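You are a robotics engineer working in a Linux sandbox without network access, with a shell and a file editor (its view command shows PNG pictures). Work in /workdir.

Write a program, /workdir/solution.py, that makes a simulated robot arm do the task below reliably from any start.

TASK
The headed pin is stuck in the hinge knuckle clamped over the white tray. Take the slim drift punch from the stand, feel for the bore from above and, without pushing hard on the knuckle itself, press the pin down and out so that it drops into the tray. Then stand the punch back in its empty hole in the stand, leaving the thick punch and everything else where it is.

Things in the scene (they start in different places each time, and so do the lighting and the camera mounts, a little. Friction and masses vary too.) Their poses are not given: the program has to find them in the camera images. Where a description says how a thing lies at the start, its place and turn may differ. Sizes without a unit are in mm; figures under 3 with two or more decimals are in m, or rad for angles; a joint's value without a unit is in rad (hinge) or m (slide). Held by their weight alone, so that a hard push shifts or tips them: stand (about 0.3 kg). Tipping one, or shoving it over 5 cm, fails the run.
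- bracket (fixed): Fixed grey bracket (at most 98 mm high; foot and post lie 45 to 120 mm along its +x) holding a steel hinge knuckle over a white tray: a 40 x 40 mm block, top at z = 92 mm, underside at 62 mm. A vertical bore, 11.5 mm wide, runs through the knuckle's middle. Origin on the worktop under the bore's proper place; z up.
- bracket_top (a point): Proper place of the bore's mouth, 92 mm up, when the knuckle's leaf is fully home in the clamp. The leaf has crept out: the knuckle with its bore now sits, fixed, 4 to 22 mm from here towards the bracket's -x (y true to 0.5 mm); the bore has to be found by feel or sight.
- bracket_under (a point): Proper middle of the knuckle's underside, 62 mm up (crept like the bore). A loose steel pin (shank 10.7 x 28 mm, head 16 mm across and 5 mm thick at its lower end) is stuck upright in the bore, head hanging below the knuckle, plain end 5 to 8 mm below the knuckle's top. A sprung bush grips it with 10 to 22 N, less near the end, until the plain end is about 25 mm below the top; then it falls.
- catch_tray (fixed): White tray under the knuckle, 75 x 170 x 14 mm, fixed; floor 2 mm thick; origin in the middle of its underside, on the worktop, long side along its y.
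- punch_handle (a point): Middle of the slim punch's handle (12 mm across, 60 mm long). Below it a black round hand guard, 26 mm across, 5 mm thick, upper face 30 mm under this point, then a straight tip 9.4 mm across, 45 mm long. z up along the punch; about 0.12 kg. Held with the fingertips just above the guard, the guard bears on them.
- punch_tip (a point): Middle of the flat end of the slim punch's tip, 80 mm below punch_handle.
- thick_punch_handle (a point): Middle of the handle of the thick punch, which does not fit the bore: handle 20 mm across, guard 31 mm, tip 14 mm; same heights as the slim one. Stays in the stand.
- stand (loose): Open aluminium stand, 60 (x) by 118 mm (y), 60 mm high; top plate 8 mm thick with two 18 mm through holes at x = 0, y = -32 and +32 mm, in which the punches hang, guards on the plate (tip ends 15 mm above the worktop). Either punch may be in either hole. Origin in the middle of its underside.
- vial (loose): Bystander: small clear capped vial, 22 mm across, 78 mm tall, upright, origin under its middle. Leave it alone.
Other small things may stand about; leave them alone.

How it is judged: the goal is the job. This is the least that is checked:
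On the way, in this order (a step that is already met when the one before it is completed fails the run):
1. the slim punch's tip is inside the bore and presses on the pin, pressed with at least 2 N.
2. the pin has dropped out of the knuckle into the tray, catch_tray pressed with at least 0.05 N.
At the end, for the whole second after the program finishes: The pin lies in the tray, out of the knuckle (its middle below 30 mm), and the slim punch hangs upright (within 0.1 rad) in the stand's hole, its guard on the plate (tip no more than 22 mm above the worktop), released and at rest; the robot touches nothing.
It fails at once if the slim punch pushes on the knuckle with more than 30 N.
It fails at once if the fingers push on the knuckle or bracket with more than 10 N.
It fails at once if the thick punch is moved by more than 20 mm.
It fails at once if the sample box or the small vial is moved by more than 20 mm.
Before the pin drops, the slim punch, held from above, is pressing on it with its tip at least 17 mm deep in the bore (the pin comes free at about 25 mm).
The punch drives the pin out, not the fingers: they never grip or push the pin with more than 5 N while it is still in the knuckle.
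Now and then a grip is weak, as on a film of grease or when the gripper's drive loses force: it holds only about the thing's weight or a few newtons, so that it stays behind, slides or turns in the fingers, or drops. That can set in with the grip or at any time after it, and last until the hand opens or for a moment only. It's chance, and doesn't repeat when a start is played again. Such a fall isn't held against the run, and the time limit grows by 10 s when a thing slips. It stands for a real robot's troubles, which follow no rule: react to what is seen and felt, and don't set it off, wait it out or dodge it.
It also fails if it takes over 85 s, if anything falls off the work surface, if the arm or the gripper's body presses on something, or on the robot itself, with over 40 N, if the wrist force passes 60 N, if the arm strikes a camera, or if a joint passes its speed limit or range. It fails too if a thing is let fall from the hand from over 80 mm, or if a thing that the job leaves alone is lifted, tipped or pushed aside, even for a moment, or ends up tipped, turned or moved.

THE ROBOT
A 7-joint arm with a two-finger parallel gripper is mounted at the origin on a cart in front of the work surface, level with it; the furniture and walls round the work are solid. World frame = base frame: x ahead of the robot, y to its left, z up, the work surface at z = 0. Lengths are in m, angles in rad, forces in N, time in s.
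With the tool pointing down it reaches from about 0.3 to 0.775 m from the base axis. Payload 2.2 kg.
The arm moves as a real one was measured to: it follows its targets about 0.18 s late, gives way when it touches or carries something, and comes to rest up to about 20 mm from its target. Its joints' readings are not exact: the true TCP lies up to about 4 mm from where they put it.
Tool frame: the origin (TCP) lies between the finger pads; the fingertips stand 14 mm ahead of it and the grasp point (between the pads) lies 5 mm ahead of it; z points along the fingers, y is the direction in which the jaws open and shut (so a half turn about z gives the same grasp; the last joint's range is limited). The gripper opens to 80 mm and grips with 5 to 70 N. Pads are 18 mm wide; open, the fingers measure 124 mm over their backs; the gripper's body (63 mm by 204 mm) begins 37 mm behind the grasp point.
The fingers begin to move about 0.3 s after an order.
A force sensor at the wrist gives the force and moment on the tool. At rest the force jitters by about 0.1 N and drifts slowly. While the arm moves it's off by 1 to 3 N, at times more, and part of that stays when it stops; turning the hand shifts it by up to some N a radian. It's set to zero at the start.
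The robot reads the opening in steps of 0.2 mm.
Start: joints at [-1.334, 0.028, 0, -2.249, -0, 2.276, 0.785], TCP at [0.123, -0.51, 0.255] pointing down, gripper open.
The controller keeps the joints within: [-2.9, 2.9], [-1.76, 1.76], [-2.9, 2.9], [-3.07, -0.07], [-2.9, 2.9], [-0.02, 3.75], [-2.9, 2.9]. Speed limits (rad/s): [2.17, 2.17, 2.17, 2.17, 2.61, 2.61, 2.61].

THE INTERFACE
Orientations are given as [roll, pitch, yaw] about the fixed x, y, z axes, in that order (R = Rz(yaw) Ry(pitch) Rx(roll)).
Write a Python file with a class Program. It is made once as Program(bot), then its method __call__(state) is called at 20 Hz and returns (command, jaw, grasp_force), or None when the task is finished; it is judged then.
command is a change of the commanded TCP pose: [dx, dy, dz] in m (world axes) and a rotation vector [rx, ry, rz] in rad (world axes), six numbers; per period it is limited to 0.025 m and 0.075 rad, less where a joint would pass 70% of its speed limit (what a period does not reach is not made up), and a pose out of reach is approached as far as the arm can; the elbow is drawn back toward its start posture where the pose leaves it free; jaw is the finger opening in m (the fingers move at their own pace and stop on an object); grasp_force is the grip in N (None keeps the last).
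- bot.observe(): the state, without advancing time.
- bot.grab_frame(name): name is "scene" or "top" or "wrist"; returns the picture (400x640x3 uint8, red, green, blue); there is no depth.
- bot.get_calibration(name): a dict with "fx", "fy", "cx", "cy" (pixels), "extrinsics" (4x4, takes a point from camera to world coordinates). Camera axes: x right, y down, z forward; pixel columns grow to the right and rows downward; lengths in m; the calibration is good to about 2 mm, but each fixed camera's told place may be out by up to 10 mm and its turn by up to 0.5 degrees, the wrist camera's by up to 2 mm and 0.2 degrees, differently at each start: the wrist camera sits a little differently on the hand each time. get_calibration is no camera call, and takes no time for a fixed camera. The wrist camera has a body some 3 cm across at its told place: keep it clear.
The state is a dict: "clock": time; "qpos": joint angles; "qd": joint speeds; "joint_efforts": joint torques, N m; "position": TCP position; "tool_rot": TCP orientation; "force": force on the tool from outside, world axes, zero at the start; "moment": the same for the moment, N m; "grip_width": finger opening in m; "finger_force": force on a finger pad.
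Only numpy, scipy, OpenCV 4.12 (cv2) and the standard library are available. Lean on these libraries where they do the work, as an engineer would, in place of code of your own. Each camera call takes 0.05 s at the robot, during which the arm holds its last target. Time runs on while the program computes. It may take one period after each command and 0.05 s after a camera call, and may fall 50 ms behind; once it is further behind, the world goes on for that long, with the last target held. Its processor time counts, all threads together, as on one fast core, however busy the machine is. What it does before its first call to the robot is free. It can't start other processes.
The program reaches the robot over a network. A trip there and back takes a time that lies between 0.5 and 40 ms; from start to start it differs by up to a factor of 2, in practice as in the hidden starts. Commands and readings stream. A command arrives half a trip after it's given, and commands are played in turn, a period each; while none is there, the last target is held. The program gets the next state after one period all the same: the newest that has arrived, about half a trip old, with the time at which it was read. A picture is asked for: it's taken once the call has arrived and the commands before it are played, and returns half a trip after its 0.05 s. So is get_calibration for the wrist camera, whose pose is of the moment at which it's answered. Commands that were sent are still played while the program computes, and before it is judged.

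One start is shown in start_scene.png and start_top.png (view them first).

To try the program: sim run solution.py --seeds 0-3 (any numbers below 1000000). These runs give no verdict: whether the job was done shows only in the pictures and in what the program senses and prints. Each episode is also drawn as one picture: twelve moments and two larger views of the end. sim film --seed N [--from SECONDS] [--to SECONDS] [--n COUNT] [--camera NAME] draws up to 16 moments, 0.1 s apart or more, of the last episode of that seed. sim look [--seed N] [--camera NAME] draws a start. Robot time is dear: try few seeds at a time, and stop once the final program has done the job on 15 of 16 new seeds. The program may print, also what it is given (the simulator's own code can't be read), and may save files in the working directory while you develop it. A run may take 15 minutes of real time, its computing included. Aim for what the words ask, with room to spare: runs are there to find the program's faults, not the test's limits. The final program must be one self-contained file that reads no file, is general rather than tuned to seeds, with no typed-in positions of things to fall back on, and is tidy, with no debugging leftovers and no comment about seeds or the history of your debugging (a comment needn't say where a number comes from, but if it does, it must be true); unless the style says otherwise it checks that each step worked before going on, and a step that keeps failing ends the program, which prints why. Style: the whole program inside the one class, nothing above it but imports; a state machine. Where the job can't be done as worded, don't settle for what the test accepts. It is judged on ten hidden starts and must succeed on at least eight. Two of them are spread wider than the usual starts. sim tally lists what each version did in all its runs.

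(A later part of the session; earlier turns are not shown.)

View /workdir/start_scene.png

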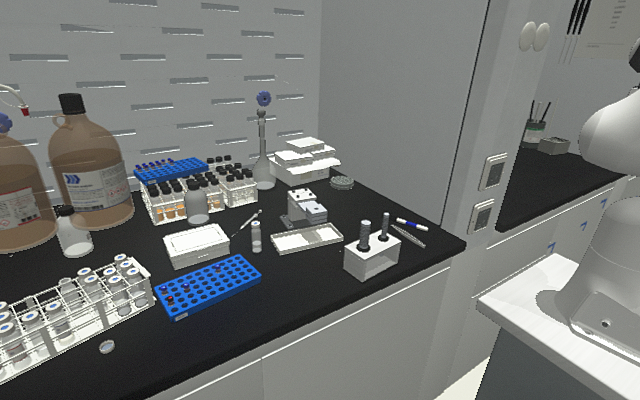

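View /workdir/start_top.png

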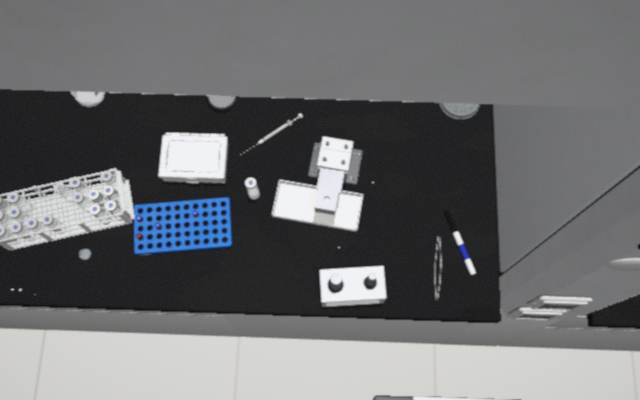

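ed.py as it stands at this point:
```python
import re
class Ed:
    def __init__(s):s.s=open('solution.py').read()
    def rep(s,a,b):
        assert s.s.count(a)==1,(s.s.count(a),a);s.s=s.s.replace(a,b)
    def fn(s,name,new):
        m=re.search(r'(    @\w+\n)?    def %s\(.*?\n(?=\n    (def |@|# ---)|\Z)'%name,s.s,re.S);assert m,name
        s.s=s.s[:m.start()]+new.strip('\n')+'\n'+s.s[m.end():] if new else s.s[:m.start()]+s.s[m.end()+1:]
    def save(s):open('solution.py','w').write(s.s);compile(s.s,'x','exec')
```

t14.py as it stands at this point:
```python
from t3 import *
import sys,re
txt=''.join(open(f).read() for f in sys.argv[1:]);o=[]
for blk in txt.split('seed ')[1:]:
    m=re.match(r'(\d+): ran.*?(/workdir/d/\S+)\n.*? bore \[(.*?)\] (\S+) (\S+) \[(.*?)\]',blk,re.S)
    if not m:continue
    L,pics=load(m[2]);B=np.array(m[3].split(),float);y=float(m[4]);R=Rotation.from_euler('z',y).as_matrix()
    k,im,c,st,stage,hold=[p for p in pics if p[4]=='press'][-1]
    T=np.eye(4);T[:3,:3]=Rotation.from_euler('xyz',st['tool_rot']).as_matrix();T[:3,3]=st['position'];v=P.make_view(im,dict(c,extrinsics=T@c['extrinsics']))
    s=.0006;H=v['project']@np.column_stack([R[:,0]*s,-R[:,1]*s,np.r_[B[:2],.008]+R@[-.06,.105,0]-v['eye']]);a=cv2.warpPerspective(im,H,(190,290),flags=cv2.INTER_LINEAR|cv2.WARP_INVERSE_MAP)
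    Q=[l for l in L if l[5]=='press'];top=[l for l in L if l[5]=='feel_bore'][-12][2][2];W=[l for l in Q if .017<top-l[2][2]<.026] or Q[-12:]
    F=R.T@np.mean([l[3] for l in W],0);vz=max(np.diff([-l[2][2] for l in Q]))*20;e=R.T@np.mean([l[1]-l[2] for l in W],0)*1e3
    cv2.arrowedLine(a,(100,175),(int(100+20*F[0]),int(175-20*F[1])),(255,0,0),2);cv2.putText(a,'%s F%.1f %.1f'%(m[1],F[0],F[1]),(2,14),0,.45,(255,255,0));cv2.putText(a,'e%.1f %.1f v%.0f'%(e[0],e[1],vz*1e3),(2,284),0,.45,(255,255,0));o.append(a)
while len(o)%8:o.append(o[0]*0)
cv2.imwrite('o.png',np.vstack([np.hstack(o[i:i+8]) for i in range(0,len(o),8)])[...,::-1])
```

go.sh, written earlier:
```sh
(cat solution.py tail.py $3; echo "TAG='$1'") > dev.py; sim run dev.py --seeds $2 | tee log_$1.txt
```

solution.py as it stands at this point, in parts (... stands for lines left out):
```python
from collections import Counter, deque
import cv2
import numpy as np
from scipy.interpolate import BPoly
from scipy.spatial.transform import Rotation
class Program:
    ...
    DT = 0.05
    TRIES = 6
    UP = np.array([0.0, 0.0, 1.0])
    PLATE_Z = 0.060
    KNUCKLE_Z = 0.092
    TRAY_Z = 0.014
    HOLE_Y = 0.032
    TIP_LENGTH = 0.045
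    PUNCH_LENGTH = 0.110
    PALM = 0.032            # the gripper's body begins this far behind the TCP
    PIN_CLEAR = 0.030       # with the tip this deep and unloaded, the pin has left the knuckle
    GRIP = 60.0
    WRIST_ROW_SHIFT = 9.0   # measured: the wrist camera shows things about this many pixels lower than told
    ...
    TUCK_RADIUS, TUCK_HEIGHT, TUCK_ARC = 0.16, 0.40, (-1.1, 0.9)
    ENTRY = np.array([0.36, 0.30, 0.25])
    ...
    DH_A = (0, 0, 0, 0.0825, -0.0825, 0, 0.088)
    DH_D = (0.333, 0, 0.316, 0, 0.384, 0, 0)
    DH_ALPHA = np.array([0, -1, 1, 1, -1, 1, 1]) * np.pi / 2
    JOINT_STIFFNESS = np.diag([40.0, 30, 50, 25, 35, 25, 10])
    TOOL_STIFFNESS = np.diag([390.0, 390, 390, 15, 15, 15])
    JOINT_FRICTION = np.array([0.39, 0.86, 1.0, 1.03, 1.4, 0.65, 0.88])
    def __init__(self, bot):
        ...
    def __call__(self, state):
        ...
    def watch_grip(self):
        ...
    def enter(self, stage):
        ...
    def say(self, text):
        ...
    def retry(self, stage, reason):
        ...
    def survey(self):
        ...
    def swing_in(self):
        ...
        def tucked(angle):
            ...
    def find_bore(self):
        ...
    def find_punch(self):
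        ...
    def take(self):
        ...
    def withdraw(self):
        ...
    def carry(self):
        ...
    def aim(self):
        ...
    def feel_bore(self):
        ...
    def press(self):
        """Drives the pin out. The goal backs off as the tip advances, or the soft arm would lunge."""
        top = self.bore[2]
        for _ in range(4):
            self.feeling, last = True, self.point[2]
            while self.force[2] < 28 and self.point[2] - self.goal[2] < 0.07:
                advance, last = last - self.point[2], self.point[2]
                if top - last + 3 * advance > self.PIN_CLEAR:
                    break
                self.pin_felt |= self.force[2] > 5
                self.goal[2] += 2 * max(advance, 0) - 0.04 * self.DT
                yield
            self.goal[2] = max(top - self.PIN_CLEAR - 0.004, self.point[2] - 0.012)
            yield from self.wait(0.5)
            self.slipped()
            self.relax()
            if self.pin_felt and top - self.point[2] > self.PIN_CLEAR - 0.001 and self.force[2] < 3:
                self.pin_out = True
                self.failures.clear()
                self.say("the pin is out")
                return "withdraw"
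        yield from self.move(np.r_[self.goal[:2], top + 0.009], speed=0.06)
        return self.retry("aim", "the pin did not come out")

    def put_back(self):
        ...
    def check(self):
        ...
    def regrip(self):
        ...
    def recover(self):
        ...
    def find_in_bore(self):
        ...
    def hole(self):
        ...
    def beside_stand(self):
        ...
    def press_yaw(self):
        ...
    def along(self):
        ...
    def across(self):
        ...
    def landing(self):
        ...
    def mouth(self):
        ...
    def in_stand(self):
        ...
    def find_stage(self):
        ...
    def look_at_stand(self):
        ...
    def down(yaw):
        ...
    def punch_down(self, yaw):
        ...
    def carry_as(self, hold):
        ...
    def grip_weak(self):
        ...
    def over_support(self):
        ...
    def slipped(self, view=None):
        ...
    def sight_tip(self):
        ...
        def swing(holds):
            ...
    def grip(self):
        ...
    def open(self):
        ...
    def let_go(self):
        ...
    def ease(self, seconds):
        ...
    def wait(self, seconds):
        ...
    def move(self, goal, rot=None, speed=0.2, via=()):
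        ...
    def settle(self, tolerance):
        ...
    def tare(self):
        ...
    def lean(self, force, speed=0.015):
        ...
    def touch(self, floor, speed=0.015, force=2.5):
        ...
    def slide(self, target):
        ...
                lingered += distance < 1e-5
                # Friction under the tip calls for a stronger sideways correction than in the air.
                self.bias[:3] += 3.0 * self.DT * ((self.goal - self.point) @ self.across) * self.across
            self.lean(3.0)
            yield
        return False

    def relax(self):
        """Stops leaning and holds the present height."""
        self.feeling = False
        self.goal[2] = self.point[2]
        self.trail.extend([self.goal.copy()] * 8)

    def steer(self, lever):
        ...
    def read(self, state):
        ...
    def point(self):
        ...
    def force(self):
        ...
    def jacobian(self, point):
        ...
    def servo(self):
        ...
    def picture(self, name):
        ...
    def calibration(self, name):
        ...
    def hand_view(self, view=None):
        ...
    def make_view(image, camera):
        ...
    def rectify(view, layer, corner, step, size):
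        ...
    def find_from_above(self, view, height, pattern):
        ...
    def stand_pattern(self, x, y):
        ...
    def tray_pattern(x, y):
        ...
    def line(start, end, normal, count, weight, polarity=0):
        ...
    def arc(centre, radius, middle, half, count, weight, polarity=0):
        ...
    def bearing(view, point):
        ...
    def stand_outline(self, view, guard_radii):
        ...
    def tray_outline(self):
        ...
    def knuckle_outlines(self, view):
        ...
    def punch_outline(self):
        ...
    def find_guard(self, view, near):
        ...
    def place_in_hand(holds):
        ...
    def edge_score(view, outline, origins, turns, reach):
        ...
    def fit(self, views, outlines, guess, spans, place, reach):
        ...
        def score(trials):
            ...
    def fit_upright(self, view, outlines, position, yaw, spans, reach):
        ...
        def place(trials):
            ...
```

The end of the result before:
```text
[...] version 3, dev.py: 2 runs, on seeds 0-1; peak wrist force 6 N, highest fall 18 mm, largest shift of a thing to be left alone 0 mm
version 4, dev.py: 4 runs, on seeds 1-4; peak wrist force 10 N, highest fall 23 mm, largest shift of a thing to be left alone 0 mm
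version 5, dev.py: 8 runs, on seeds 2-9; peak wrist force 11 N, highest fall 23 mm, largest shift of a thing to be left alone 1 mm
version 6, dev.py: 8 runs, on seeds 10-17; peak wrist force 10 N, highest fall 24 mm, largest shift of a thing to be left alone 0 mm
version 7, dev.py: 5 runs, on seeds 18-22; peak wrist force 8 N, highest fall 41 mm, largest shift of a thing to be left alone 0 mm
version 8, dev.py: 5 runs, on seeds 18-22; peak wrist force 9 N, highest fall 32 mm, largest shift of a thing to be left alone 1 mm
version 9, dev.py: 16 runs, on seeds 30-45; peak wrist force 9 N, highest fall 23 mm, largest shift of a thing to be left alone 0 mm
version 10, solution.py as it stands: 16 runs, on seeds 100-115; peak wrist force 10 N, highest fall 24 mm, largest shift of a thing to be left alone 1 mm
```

```bash
cd /workdir && sed -n 305,508p solution.py; sim film --help
```

```text
        if self.find_guard(self.picture("wrist"), self.hole) is None:
            return self.retry("check", "the punch is not seen back in the stand")
        self.say("the punch is back in the stand")
        return "end"

    def regrip(self):
        """Sets the punch down where it is and grips it afresh, unless that could let it topple."""
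        self.goal[:2] = (self.hole if self.in_stand() else self.point)[:2]
        self.relax()
        yield from self.touch(self.mouth[2] - 0.09, speed=0.025, force=4.0)
        self.slipped()
        hanging = self.point[2] < self.mouth[2] - 0.03
        if not hanging and abs(self.hold[3]) > 0.05:
            # With its tip pinned, a loose punch is righted by moving the hand back over the tip.
            tip = self.point
            self.carry_as(self.hold * [1, 1, 1, 0])
            yield from self.move(np.r_[tip[:2], self.goal[2]], speed=0.03)
            yield from self.wait(0.4)
            self.slipped()
        gap = self.hold[2] - self.length
        if hanging or gap < 0.004 or (gap < 0.008 and self.grip_weak()):
            yield from self.open()
            self.steer(np.array([0, 0, self.length]))
            touched = yield from self.touch(self.mouth[2] - self.TIP_LENGTH - 0.006, speed=0.02)
            if not (touched and (yield from self.grip())):
                return self.retry("recover", "the punch was not gripped")
        self.relax()
        if self.in_stand() or self.pin_out or self.gave_up:
            return "withdraw"
        yield from self.move(np.r_[self.goal[:2], self.bore[2] + 0.009], speed=0.06)
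        return "aim"

    def recover(self):
        """Goes after a punch that has left the fingers: it may hang in the stand or in the emptied bore."""
        self.relax()
        yield from self.let_go()
        if self.in_stand():
            return "check" if self.pin_out or self.gave_up else "find_punch"
        if self.pin_out and np.linalg.norm((self.point - self.bore)[:2]) < 0.03:
            return "find_in_bore"
        self.say("giving up: the punch fell where it cannot hang, and it can only be taken upright")
        return "end"

    def find_in_bore(self):
        """Finds the punch hanging by its guard in the emptied knuckle."""
        yield from self.move(self.bore + 0.11 * self.UP, self.down(self.press_yaw))
        yield from self.settle(0.005)
        seat = self.find_guard(self.picture("wrist"), self.bore)
        if seat is None:
            return self.retry("find_in_bore", "the punch is not seen in the bore")
        self.seat, self.seat_yaw = seat, self.press_yaw
        return "take"

    # ------------------------------------------------------------ places and the held punch

    @property
    def hole(self):
        return self.stand + self.side * self.HOLE_Y * np.array([-np.sin(self.stand_yaw), np.cos(self.stand_yaw), 0])

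    @property
    def beside_stand(self):
        return self.hole + [0.07 * np.cos(self.stand_yaw), 0.07 * np.sin(self.stand_yaw), 0.085]

    @property
    def press_yaw(self):
        """Hand yaw at the knuckle: the camera is away from the wall, and sliding toward it takes joint 1 only."""
        return np.arctan2(self.bore[1], self.bore[0]) + np.pi / 2

    @property
    def along(self):
        return np.array([np.cos(self.press_yaw), np.sin(self.press_yaw), 0])

    @property
    def across(self):
        return np.cross(self.UP, self.along)

    @property
    def landing(self):
        """Where the tip is set on the knuckle: behind the bore, which the camera then still sees."""
        return self.bore - 0.008 * self.along

    @property
    def mouth(self):
        """The mouth of the hole that the hand is over."""
        return self.hole if self.in_stand() else self.bore

    def in_stand(self):
        return np.linalg.norm((self.point - self.hole)[:2]) < 0.03

    def find_stage(self):
        return "find_punch" if self.in_stand() else "find_in_bore"

    def look_at_stand(self):
        yield from self.move(self.stand + 0.125 * self.UP, self.down(self.stand_yaw + np.pi / 2))
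        yield from self.settle(0.01)

    @staticmethod
    def down(yaw):
        return Rotation.from_euler("xyz", [np.pi, 0, yaw])

    def punch_down(self, yaw):
        """The hand orientation that makes the held punch vertical."""
        return self.down(yaw) * Rotation.from_euler("y", -self.hold[3])

    def carry_as(self, hold):
        self.hold = hold
        self.steer(self.place_in_hand(hold[None])[0][0])

    def grip_weak(self):
        return self.state["finger_force"] < 0.7 * self.GRIP

    def over_support(self):
        """Whether the tip is in, or close above, the stand's hole or the knuckle."""
        offset = self.point - self.mouth
        return np.linalg.norm(offset[:2]) < 0.013 and offset[2] < 0.035

    def slipped(self, view=None):
        """Looks whether the punch has slid or turned in the fingers, and follows it if so."""
        views, outlines = [self.hand_view(view)], [self.punch_outline()]
        _, kept = self.fit(views, outlines, self.hold, [(0, 1), (0.0006, 3), (0.001, 5), (0, 1)],
                           self.place_in_hand, 0.0005)
        middle = np.r_[self.hold[:2], self.length + 0.021, 0]
        slid, turned = (self.fit(views, outlines, middle, [(0, 1), (0, 1), (0.025, 41), tilts],
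                                 self.place_in_hand, 0.0008) for tilts in ((0, 1), (0.45, 37)))
        hold, score = turned if turned[1] > 1.25 * slid[1] else slid
        change = abs(hold - self.hold)
        moved = score > max(1.2 * kept, 0.25) and (change[2] > 0.0025 or change[3] > 0.03)
        if moved:
            self.carry_as(hold)
        return moved

    def sight_tip(self):
        """Refines the hold from the last two pictures: True if the punch proves to be swung about its guard.

        The background differs between the two, so an edge in it does not pass for the tip's end.
        """
        def swing(holds):
            return holds - np.outer(holds[:, 3] - self.hold[3], [self.hold[2] - self.TIP_LENGTH, 0, 0, 0])

        straight, swung = (self.fit(self.hand_views, [self.punch_outline()], self.hold,
                                    [(0.002, 7), (0.001, 5), (0, 1), tilts],
                                    lambda holds: self.place_in_hand(swing(holds)), 0.0005)
                           for tilts in ((0, 1), (0.3, 41)))
        askew = swung[1] > 1.1 * straight[1] and abs(swung[0][3] - self.hold[3]) > 0.07
        self.carry_as(swing(swung[0][None])[0] if askew else straight[0])
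        return askew

    def grip(self):
        """Closes the fingers and measures the punch in them: True if it is there."""
        self.jaw = 0.0
        yield from self.wait(0.5)
        for _ in range(20):
            width = self.state["grip_width"]
            yield from self.wait(0.1)
            if width < 0.025 and abs(width - self.state["grip_width"]) < 0.0003:
                break
        hold, score = self.fit([self.hand_view()], [self.punch_outline()], [0, 0, self.length, 0],
                               [(0.007, 15), (0.004, 9), (0, 1), (0, 1)], self.place_in_hand, 0.001)
        if score > 0.15 and 0.008 < self.state["grip_width"] < 0.015:
            self.carry_as(hold)
        return self.hold is not None

    def open(self):
        self.hold, self.jaw = None, 0.04
        for _ in range(30):
            if self.state["grip_width"] > 0.034:
                break
            yield

    def let_go(self):
        """Opens the fingers and lifts them off the handle."""
        yield from self.open()
        self.steer(np.zeros(3))
        yield from self.move(self.goal + 0.065 * self.UP, speed=0.13)

    # ------------------------------------------------------------ motion

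    def ease(self, seconds):
        count = round(seconds / self.DT)
        return (1 - np.cos(np.pi * np.arange(1, count + 1) / count)) / 2

    def wait(self, seconds):
        for _ in range(round(seconds / self.DT)):
            yield

    def move(self, goal, rot=None, speed=0.2, via=()):
        """Moves the goal smoothly, along a Bezier curve if control points are given."""
        points, first_rot = np.array([self.goal, *via, goal]), self.goal_rot
        path = BPoly(points[:, None], [0, 1])
        length = np.linalg.norm(np.diff(path(np.linspace(0, 1, 9)), axis=0), axis=1).sum()
        turn = np.zeros(3) if rot is None else (rot * first_rot.inv()).as_rotvec()
        for share in self.ease(0.3 + max(length / speed, np.linalg.norm(turn) / 0.9)):
            self.goal, self.goal_rot = path(share), Rotation.from_rotvec(share * turn) * first_rot
            yield

    def settle(self, tolerance):
        """Waits, for 2 s at most, until the arm is at rest near its goal."""
        calm = 0
        for _ in range(40):
            near = np.linalg.norm((self.goal - self.point) * [1, 1, 0.5]) < tolerance
            calm = calm + 1 if near and np.abs(self.state["qd"]).max() < 0.02 else 0
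            if calm >= 2:
                return
            yield
usage: sim film [-h] [--seed SEED] [--from START] [--to STOP] [--n N]
                [--camera CAMERA]

options:
  -h, --help       show this help message and exit
  --seed SEED
  --from START
  --to STOP
  --n N
  --camera CAMERA
```

```bash
cd /workdir && python3 - <<'E'
from ed import Ed
e=Ed()
e.rep("""                self.goal[2] += 2 * max(advance, 0) - 0.04 * self.DT
                yield
""","""                self.goal[2] += 2 * max(advance, 0) - 0.04 * self.DT
                self.hug_bore_wall()
                yield
""")
e.rep("""            self.goal[2] = max(top - self.PIN_CLEAR - 0.004, self.point[2] - 0.012)
""","""            self.goal = np.r_[self.point[:2], max(top - self.PIN_CLEAR - 0.004, self.point[2] - 0.012)]
""")
e.rep("""    def relax(self):
""","""    def hug_bore_wall(self):
        \"\"\"One period of leaning lightly sideways, so that the pin topples along the tray and not onto its rim.\"\"\"
        excess = self.force - Rotation.from_euler("z", self.bore_yaw).apply([1.2, 2.5, 0])
        self.goal[:2] += 0.4 * (self.point + np.clip(0.0007 * excess, -0.002, 0.002) - self.goal)[:2]

    def relax(self):
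""")
e.save()
E
cat > inj_b.py <<'E'

_B2=Program
class Program(_B2):
    def press(s):
        s.dbg("bore",s.bore,s.bore_yaw,0,s.tray)
        return (yield from super().press())
E
sh go.sh h1 103,114,20,44,107,113 inj_b.py 2>&1 | tail -60; python3 t14.py log_h1.txt
```

```text
seed 103: ran (40.2 s, 0.32 s of it while the program computed)
  peaks (forces smoothed over 0.04 s; joint_speed as a share of its limit): {'wrist_N': 7.03, 'joint_speed': 0.6}
  printed:
    /workdir/d/h1_3564.pkl
      24.0 bore [0.6619 0.1998 0.0905] 0.17812500000000153 0 [0.6562 0.2045 0.014 ]
    27.2 s: the pin is out
    38.7 s: the punch is back in the stand
seed 114: ran (37.71 s, 0.32 s of it while the program computed)
  peaks (forces smoothed over 0.04 s; joint_speed as a share of its limit): {'wrist_N': 9.55, 'joint_speed': 0.6}
  printed:
    /workdir/d/h1_3566.pkl
      22.7 bore [0.4932 0.1878 0.0883] 0.09531250000000142 0 [0.4966 0.1688 0.014 ]
    24.9 s: the pin is out
    36.2 s: the punch is back in the stand
seed 20: ran (36.33 s, 0.29 s of it while the program computed)
  peaks (forces smoothed over 0.04 s; joint_speed as a share of its limit): {'wrist_N': 7.13, 'joint_speed': 0.6}
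  printed:
    /workdir/d/h1_3568.pkl
      21.6 bore [0.5994 0.2684 0.0911] -0.018749999999998674 0 [0.604  0.2594 0.014 ]
    23.8 s: the pin is out
    34.8 s: the punch is back in the stand
seed 44: ran (39.39 s, 0.33 s of it while the program computed)
  peaks (forces smoothed over 0.04 s; joint_speed as a share of its limit): {'wrist_N': 9.5, 'joint_speed': 0.6}
  printed:
    /workdir/d/h1_3573.pkl
      23.8 bore [0.5341 0.1562 0.0916] 0.2468750000000016 0 [0.5431 0.1551 0.014 ]
    26.9 s: the pin is out
    37.8 s: the punch is back in the stand
seed 107: ran (36.98 s, 0.29 s of it while the program computed)
  peaks (forces smoothed over 0.04 s; joint_speed as a share of its limit): {'wrist_N': 6.42, 'joint_speed': 0.6}
  printed:
    /workdir/d/h1_3601.pkl
      21.6 bore [0.6078 0.3365 0.0899] 0.10781250000000142 0 [0.6126 0.3264 0.014 ]
    24.7 s: the pin is out
    35.4 s: the punch is back in the stand
seed 113: ran (39.67 s, 0.31 s of it while the program computed)
  peaks (forces smoothed over 0.04 s; joint_speed as a share of its limit): {'wrist_N': 9.4, 'joint_speed': 0.6}
  printed:
    /workdir/d/h1_3604.pkl
    14.3 s: the grip gave way; trying again
      24.5 bore [0.4652 0.1503 0.0898] 0.03593750000000142 0 [0.4695 0.156  0.014 ]
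    26.8 s: the pin is out
    38.1 s: the punch is back in the stand
seed 20 drawn, picture: /workdir/pics/film_84_20.png
seed 44 drawn, picture: /workdir/pics/film_84_44.png
seed 103 drawn, picture: /workdir/pics/film_84_103.png
seed 107 drawn, picture: /workdir/pics/film_84_107.png
seed 113 drawn, picture: /workdir/pics/film_84_113.png
seed 114 drawn, picture: /workdir/pics/film_84_114.png
6 run
```

View /workdir/o.png

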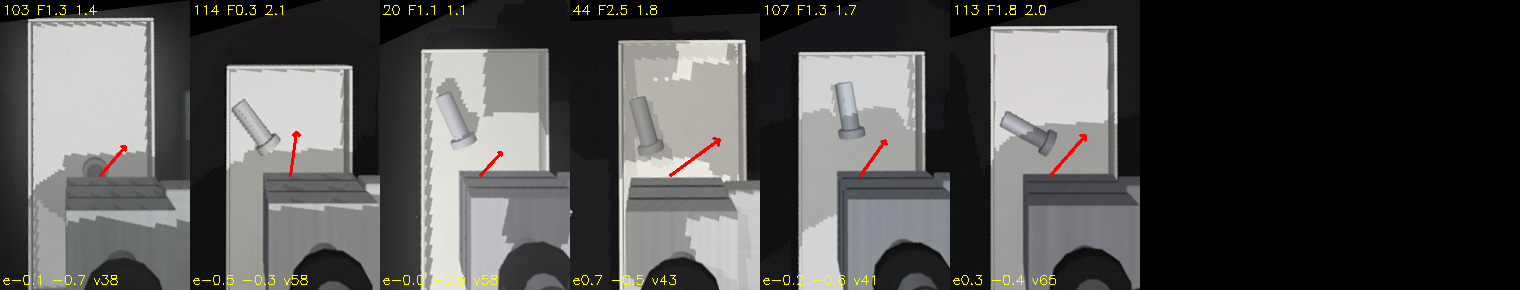

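```bash
cd /workdir && sed -i 's/apply(\[1.2, 2.5, 0\])/apply([2.0, 3.0, 0])/' solution.py && awk 'length>120' solution.py; sim run solution.py --seeds 200-215 | tee log_f2.txt
```

```text
seed 200: ran (48.66 s, 0.48 s of it while the program computed)
  peaks (forces smoothed over 0.04 s; joint_speed as a share of its limit): {'wrist_N': 10.58, 'joint_speed': 0.6}
  printed:
    17.2 s: the grip gave way; trying again
    35.9 s: the pin is out
    47.3 s: the punch is back in the stand
seed 201: ran (39.53 s, 0.53 s of it while the program computed)
  peaks (forces smoothed over 0.04 s; joint_speed as a share of its limit): {'wrist_N': 7.2, 'joint_speed': 0.6}
  printed:
    26.7 s: the pin is out
    38.1 s: the punch is back in the stand
seed 202: ran (40.82 s, 0.48 s of it while the program computed)
  peaks (forces smoothed over 0.04 s; joint_speed as a share of its limit): {'wrist_N': 6.89, 'joint_speed': 0.6}
  printed:
    15.3 s: the grip gave way; trying again
    27.8 s: the pin is out
    39.4 s: the punch is back in the stand
seed 203: ran (39.74 s, 0.47 s of it while the program computed)
  peaks (forces smoothed over 0.04 s; joint_speed as a share of its limit): {'wrist_N': 7.76, 'joint_speed': 0.6}
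  printed:
    27.1 s: the pin is out
    38.4 s: the punch is back in the stand
seed 204: ran (36.92 s, 0.46 s of it while the program computed)
  peaks (forces smoothed over 0.04 s; joint_speed as a share of its limit): {'wrist_N': 8.16, 'joint_speed': 0.6}
  printed:
    24.5 s: the pin is out
    35.5 s: the punch is back in the stand
seed 205: ran (36.76 s, 0.54 s of it while the program computed)
  peaks (forces smoothed over 0.04 s; joint_speed as a share of its limit): {'wrist_N': 9.22, 'joint_speed': 0.6}
  printed:
    24.5 s: the pin is out
    35.4 s: the punch is back in the stand
seed 206: ran (37.97 s, 0.55 s of it while the program computed)
  peaks (forces smoothed over 0.04 s; joint_speed as a share of its limit): {'wrist_N': 6.82, 'joint_speed': 0.6}
  printed:
    25.1 s: the pin is out
    36.6 s: the punch is back in the stand
seed 207: ran (37.2 s, 0.47 s of it while the program computed)
  peaks (forces smoothed over 0.04 s; joint_speed as a share of its limit): {'wrist_N': 9.35, 'joint_speed': 0.6}
  printed:
    24.5 s: the pin is out
    35.8 s: the punch is back in the stand
seed 208: ran (40.91 s, 0.47 s of it while the program computed)
  peaks (forces smoothed over 0.04 s; joint_speed as a share of its limit): {'wrist_N': 9.02, 'joint_speed': 0.6}
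  printed:
    15.3 s: the grip gave way; trying again
    28.0 s: the pin is out
    39.5 s: the punch is back in the stand
seed 209: ran (41.07 s, 0.46 s of it while the program computed)
  peaks (forces smoothed over 0.04 s; joint_speed as a share of its limit): {'wrist_N': 7.75, 'joint_speed': 0.6}
  printed:
    27.3 s: the pin is out
    39.7 s: the punch is back in the stand
seed 210: ran (37.07 s, 0.42 s of it while the program computed)
  peaks (forces smoothed over 0.04 s; joint_speed as a share of its limit): {'wrist_N': 7.16, 'joint_speed': 0.6}
  printed:
    25.3 s: the pin is out
    35.7 s: the punch is back in the stand
seed 211: ran (39.12 s, 0.47 s of it while the program computed)
  peaks (forces smoothed over 0.04 s; joint_speed as a share of its limit): {'wrist_N': 9.45, 'joint_speed': 0.6}
  printed:
    26.2 s: the pin is out
    37.7 s: the punch is back in the stand
seed 212: ran (35.89 s, 0.59 s of it while the program computed)
  peaks (forces smoothed over 0.04 s; joint_speed as a share of its limit): {'wrist_N': 8.31, 'joint_speed': 0.6}
  printed:
    23.9 s: the pin is out
    34.5 s: the punch is back in the stand
seed 213: ran (36.57 s, 0.47 s of it while the program computed)
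  peaks (forces smoothed over 0.04 s; joint_speed as a share of its limit): {'wrist_N': 8.5, 'joint_speed': 0.6}
  printed:
    24.1 s: the pin is out
    35.2 s: the punch is back in the stand
seed 214: ran (36.28 s, 0.4 s of it while the program computed)
  peaks (forces smoothed over 0.04 s; joint_speed as a share of its limit): {'wrist_N': 8.66, 'joint_speed': 0.6}
  printed:
    24.2 s: the pin is out
    34.9 s: the punch is back in the stand
seed 215: ran (40.72 s, 0.39 s of it while the program computed)
  peaks (forces smoothed over 0.04 s; joint_speed as a share of its limit): {'wrist_N': 8.95, 'joint_speed': 0.6}
  printed:
    27.1 s: the pin is out
    39.3 s: the punch is back in the stand
seed 200 drawn, picture: /workdir/pics/film_100_200.png
seed 201 drawn, picture: /workdir/pics/film_100_201.png
seed 202 drawn, picture: /workdir/pics/film_100_202.png
seed 203 drawn, picture: /workdir/pics/film_100_203.png
seed 204 drawn, picture: /workdir/pics/film_100_204.png
seed 205 drawn, picture: /workdir/pics/film_100_205.png
seed 206 drawn, picture: /workdir/pics/film_100_206.png
seed 207 drawn, picture: /workdir/pics/film_100_207.png
seed 208 drawn, picture: /workdir/pics/film_100_208.png
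seed 209 drawn, picture: /workdir/pics/film_100_209.png
seed 210 drawn, picture: /workdir/pics/film_100_210.png
seed 211 drawn, picture: /workdir/pics/film_100_211.png
seed 212 drawn, picture: /workdir/pics/film_100_212.png
seed 213 drawn, picture: /workdir/pics/film_100_213.png
seed 214 drawn, picture: /workdir/pics/film_100_214.png
seed 215 drawn, picture: /workdir/pics/film_100_215.png
16 run
```

```bash
cd /workdir && python3 - <<'E'
import re,subprocess,cv2,numpy as np
t=open('log_f2.txt').read();o=[]
for s,tp in re.findall(r'seed (\d+): ran.*?([\d.]+) s: the pin is out',t,re.S):
    a=float(tp)+.8
    r=subprocess.run(f'sim film --seed {s} --from {a:.1f} --to {a+.1:.1f} --n 1 --camera wrist',shell=True,capture_output=True,text=True).stdout
    im=cv2.imread(re.search(r'/workdir/\S+png',r)[0]);print(s,im.shape)
    im=cv2.resize(im,(480,int(480*im.shape[0]/im.shape[1])));cv2.putText(im,s,(5,50),0,.8,(0,255,255),2);o.append(im)
cv2.imwrite('o.png',np.vstack([np.hstack(o[i:i+4]) for i in range(0,16,4)]))
print(cv2.imread('pics/film_100_200.png').shape)
E
```

View /workdir/o.png

View /workdir/pics/film_100_200.png

```text
200 (450, 1200, 3)
201 (450, 1200, 3)
202 (450, 1200, 3)
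203 (450, 1200, 3)
204 (450, 1200, 3)
205 (450, 1200, 3)
206 (450, 1200, 3)
207 (450, 1200, 3)
208 (450, 1200, 3)
209 (450, 1200, 3)
210 (450, 1200, 3)
211 (450, 1200, 3)
212 (450, 1200, 3)
213 (450, 1200, 3)
214 (450, 1200, 3)
215 (450, 1200, 3)
(1125, 1200, 3)
```

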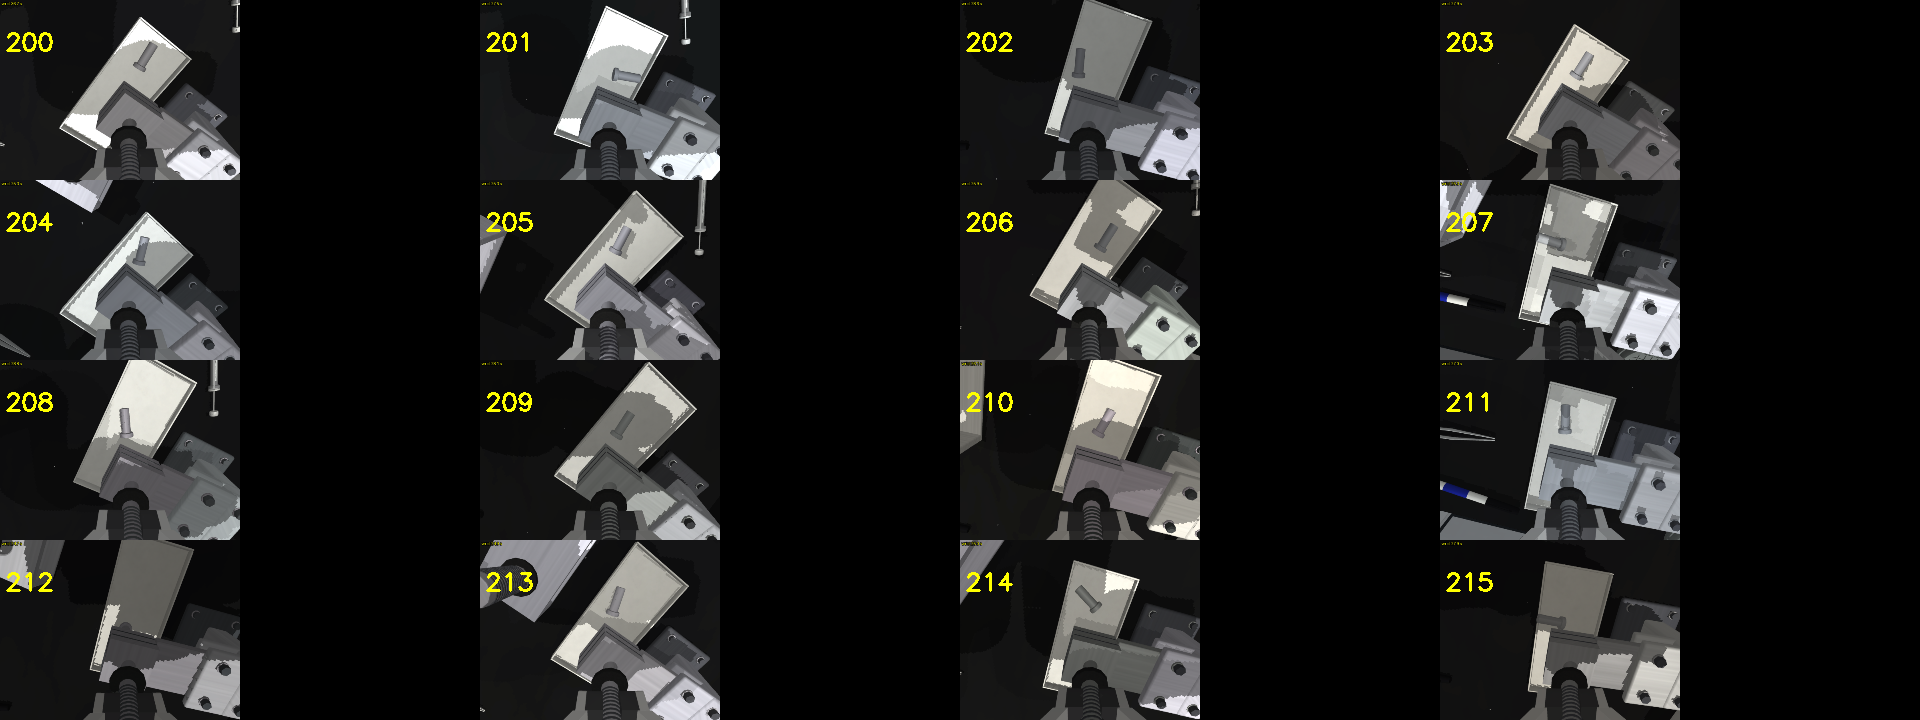

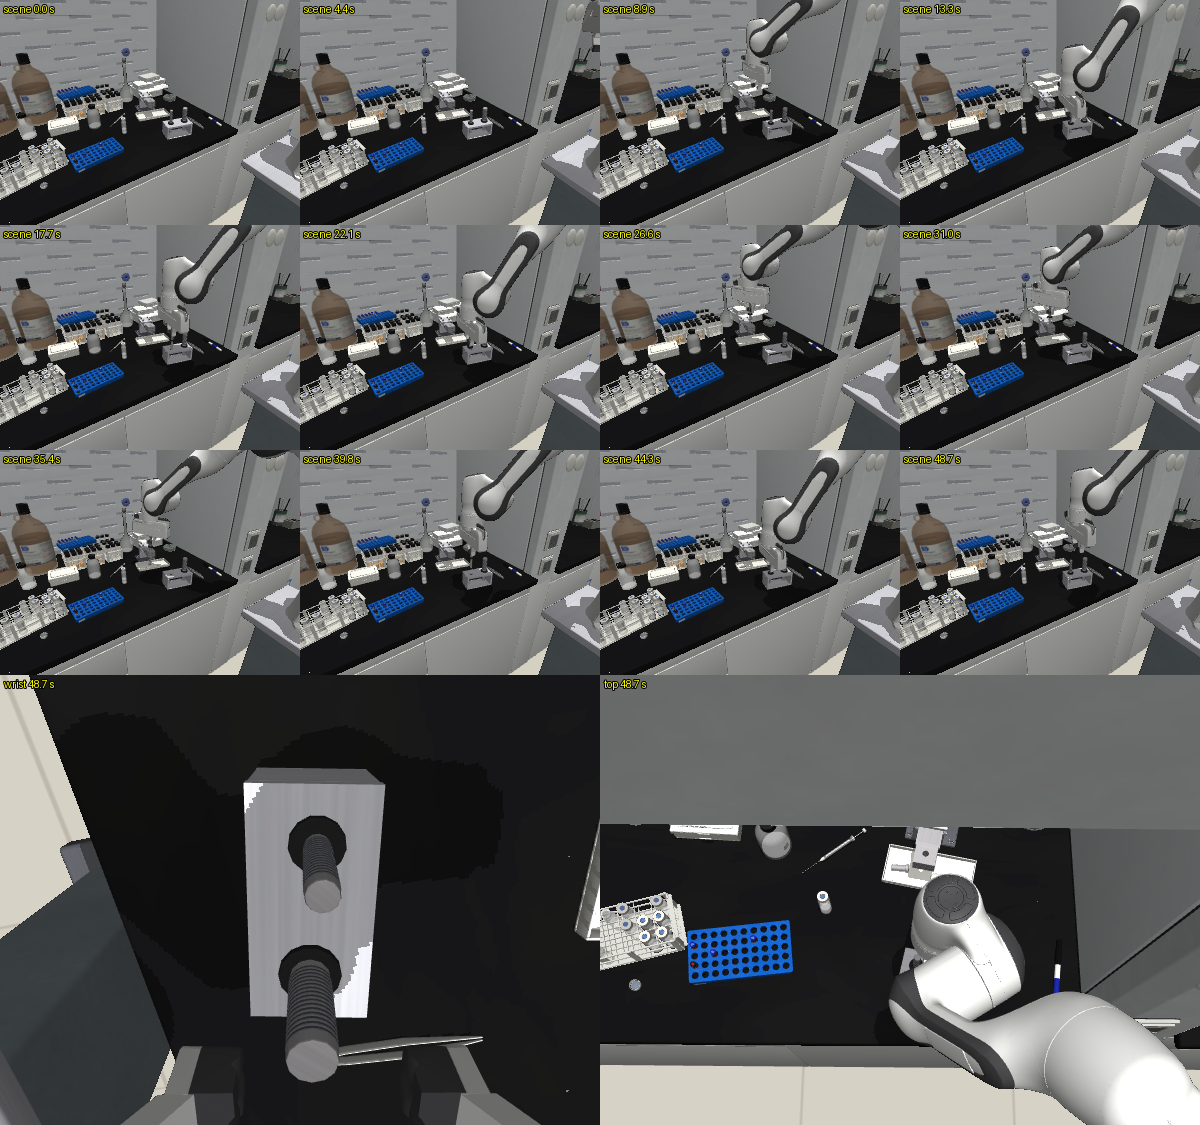

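```bash
cd /workdir && python3 - <<'E'
import re,subprocess,cv2,numpy as np
t=open('log_f2.txt').read();o=[];p=[]
for s,tp in re.findall(r'seed (\d+): ran.*?([\d.]+) s: the pin is out',t,re.S):
    im=cv2.imread(f'pics/film_100_{s}.png');a=np.hstack([im[705:1125,170:470],cv2.resize(im[800:1010,820:1030],(420,420))]);a=cv2.resize(a,(480,280));cv2.putText(a,s,(5,25),0,.8,(0,255,255),2);o.append(a)
    if s in('207','212','215'):
        col=[]
        for dt in (.8,2.2):
            a=float(tp)+dt
            r=subprocess.run(f'sim film --seed {s} --from {a:.1f} --to {a+.1:.1f} --n 1 --camera wrist',shell=True,capture_output=True,text=True).stdout
            im=cv2.imread(re.search(r'/workdir/\S+png',r)[0])[40:340,170:470];col.append(cv2.resize(cv2.convertScaleAbs(im,alpha=1.3),(540,540),interpolation=cv2.INTER_CUBIC))
        p.append(np.vstack(col))
cv2.imwrite('o.png',np.vstack([np.hstack(o[i:i+4]) for i in range(0,16,4)]));cv2.imwrite('o2.png',np.hstack(p))
E
sim tally | tail -3; python3 -m pyflakes solution.py 2>&1 | head
```

View /workdir/o.png

View /workdir/o2.png

```text
version 10, solution.py: 16 runs, on seeds 100-115; peak wrist force 10 N, highest fall 24 mm, largest shift of a thing to be left alone 1 mm
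version 11, dev.py: 6 runs, on seeds 20,44,103,107,113-114; peak wrist force 10 N, highest fall 22 mm, largest shift of a thing to be left alone 0 mm
version 12, solution.py as it stands: 16 runs, on seeds 200-215; peak wrist force 11 N, highest fall 24 mm, largest shift of a thing to be left alone 0 mm
```

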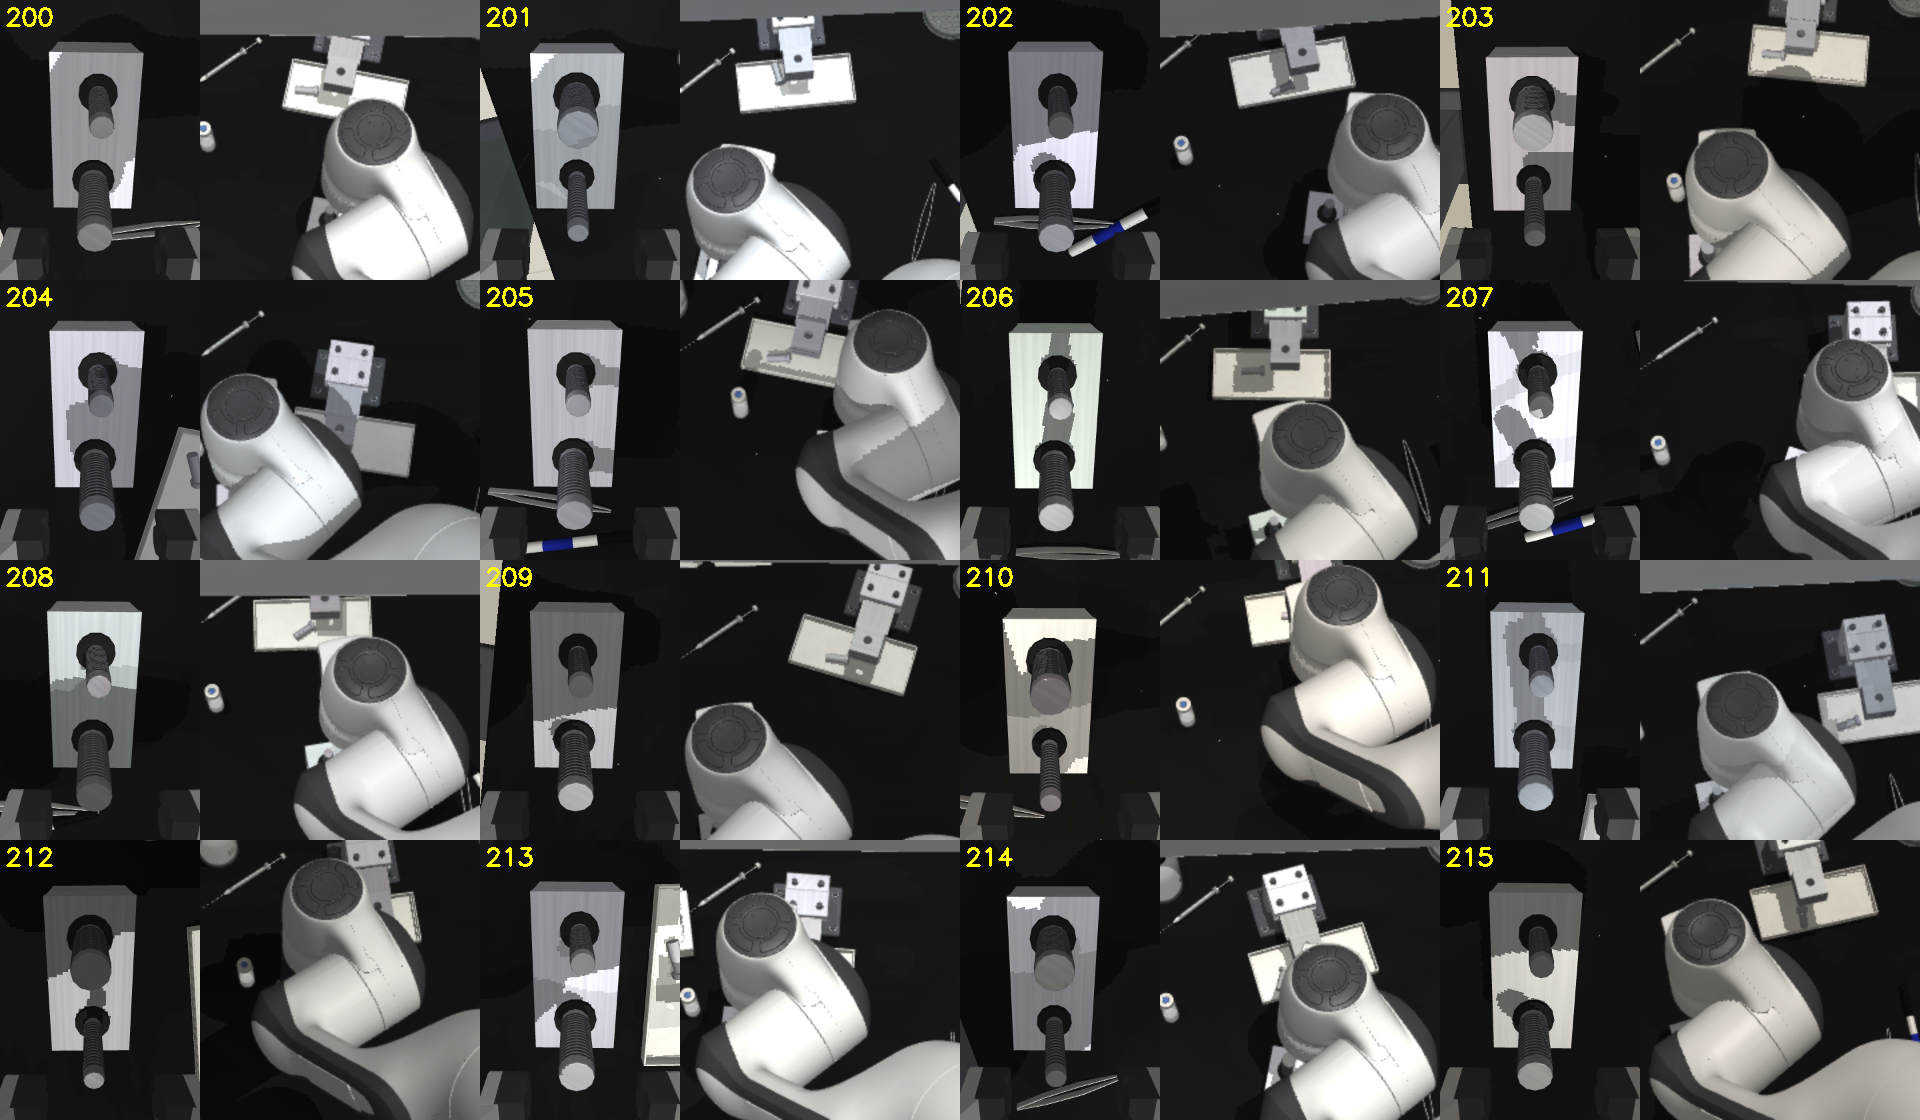

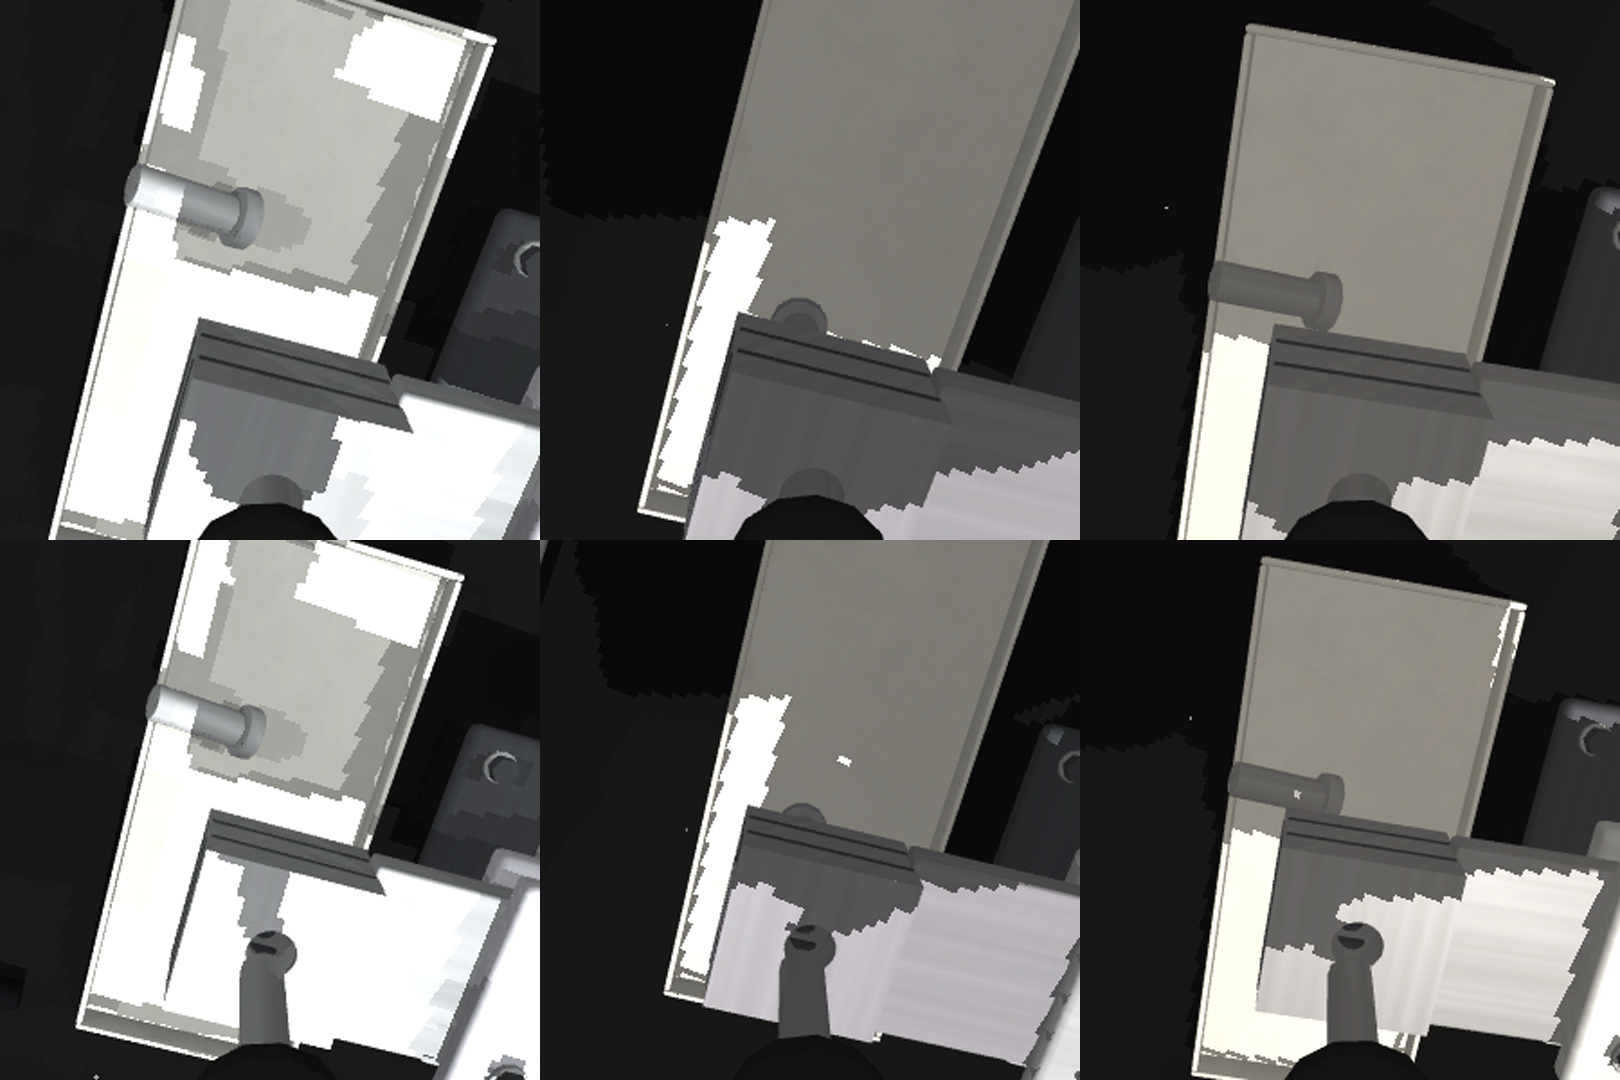

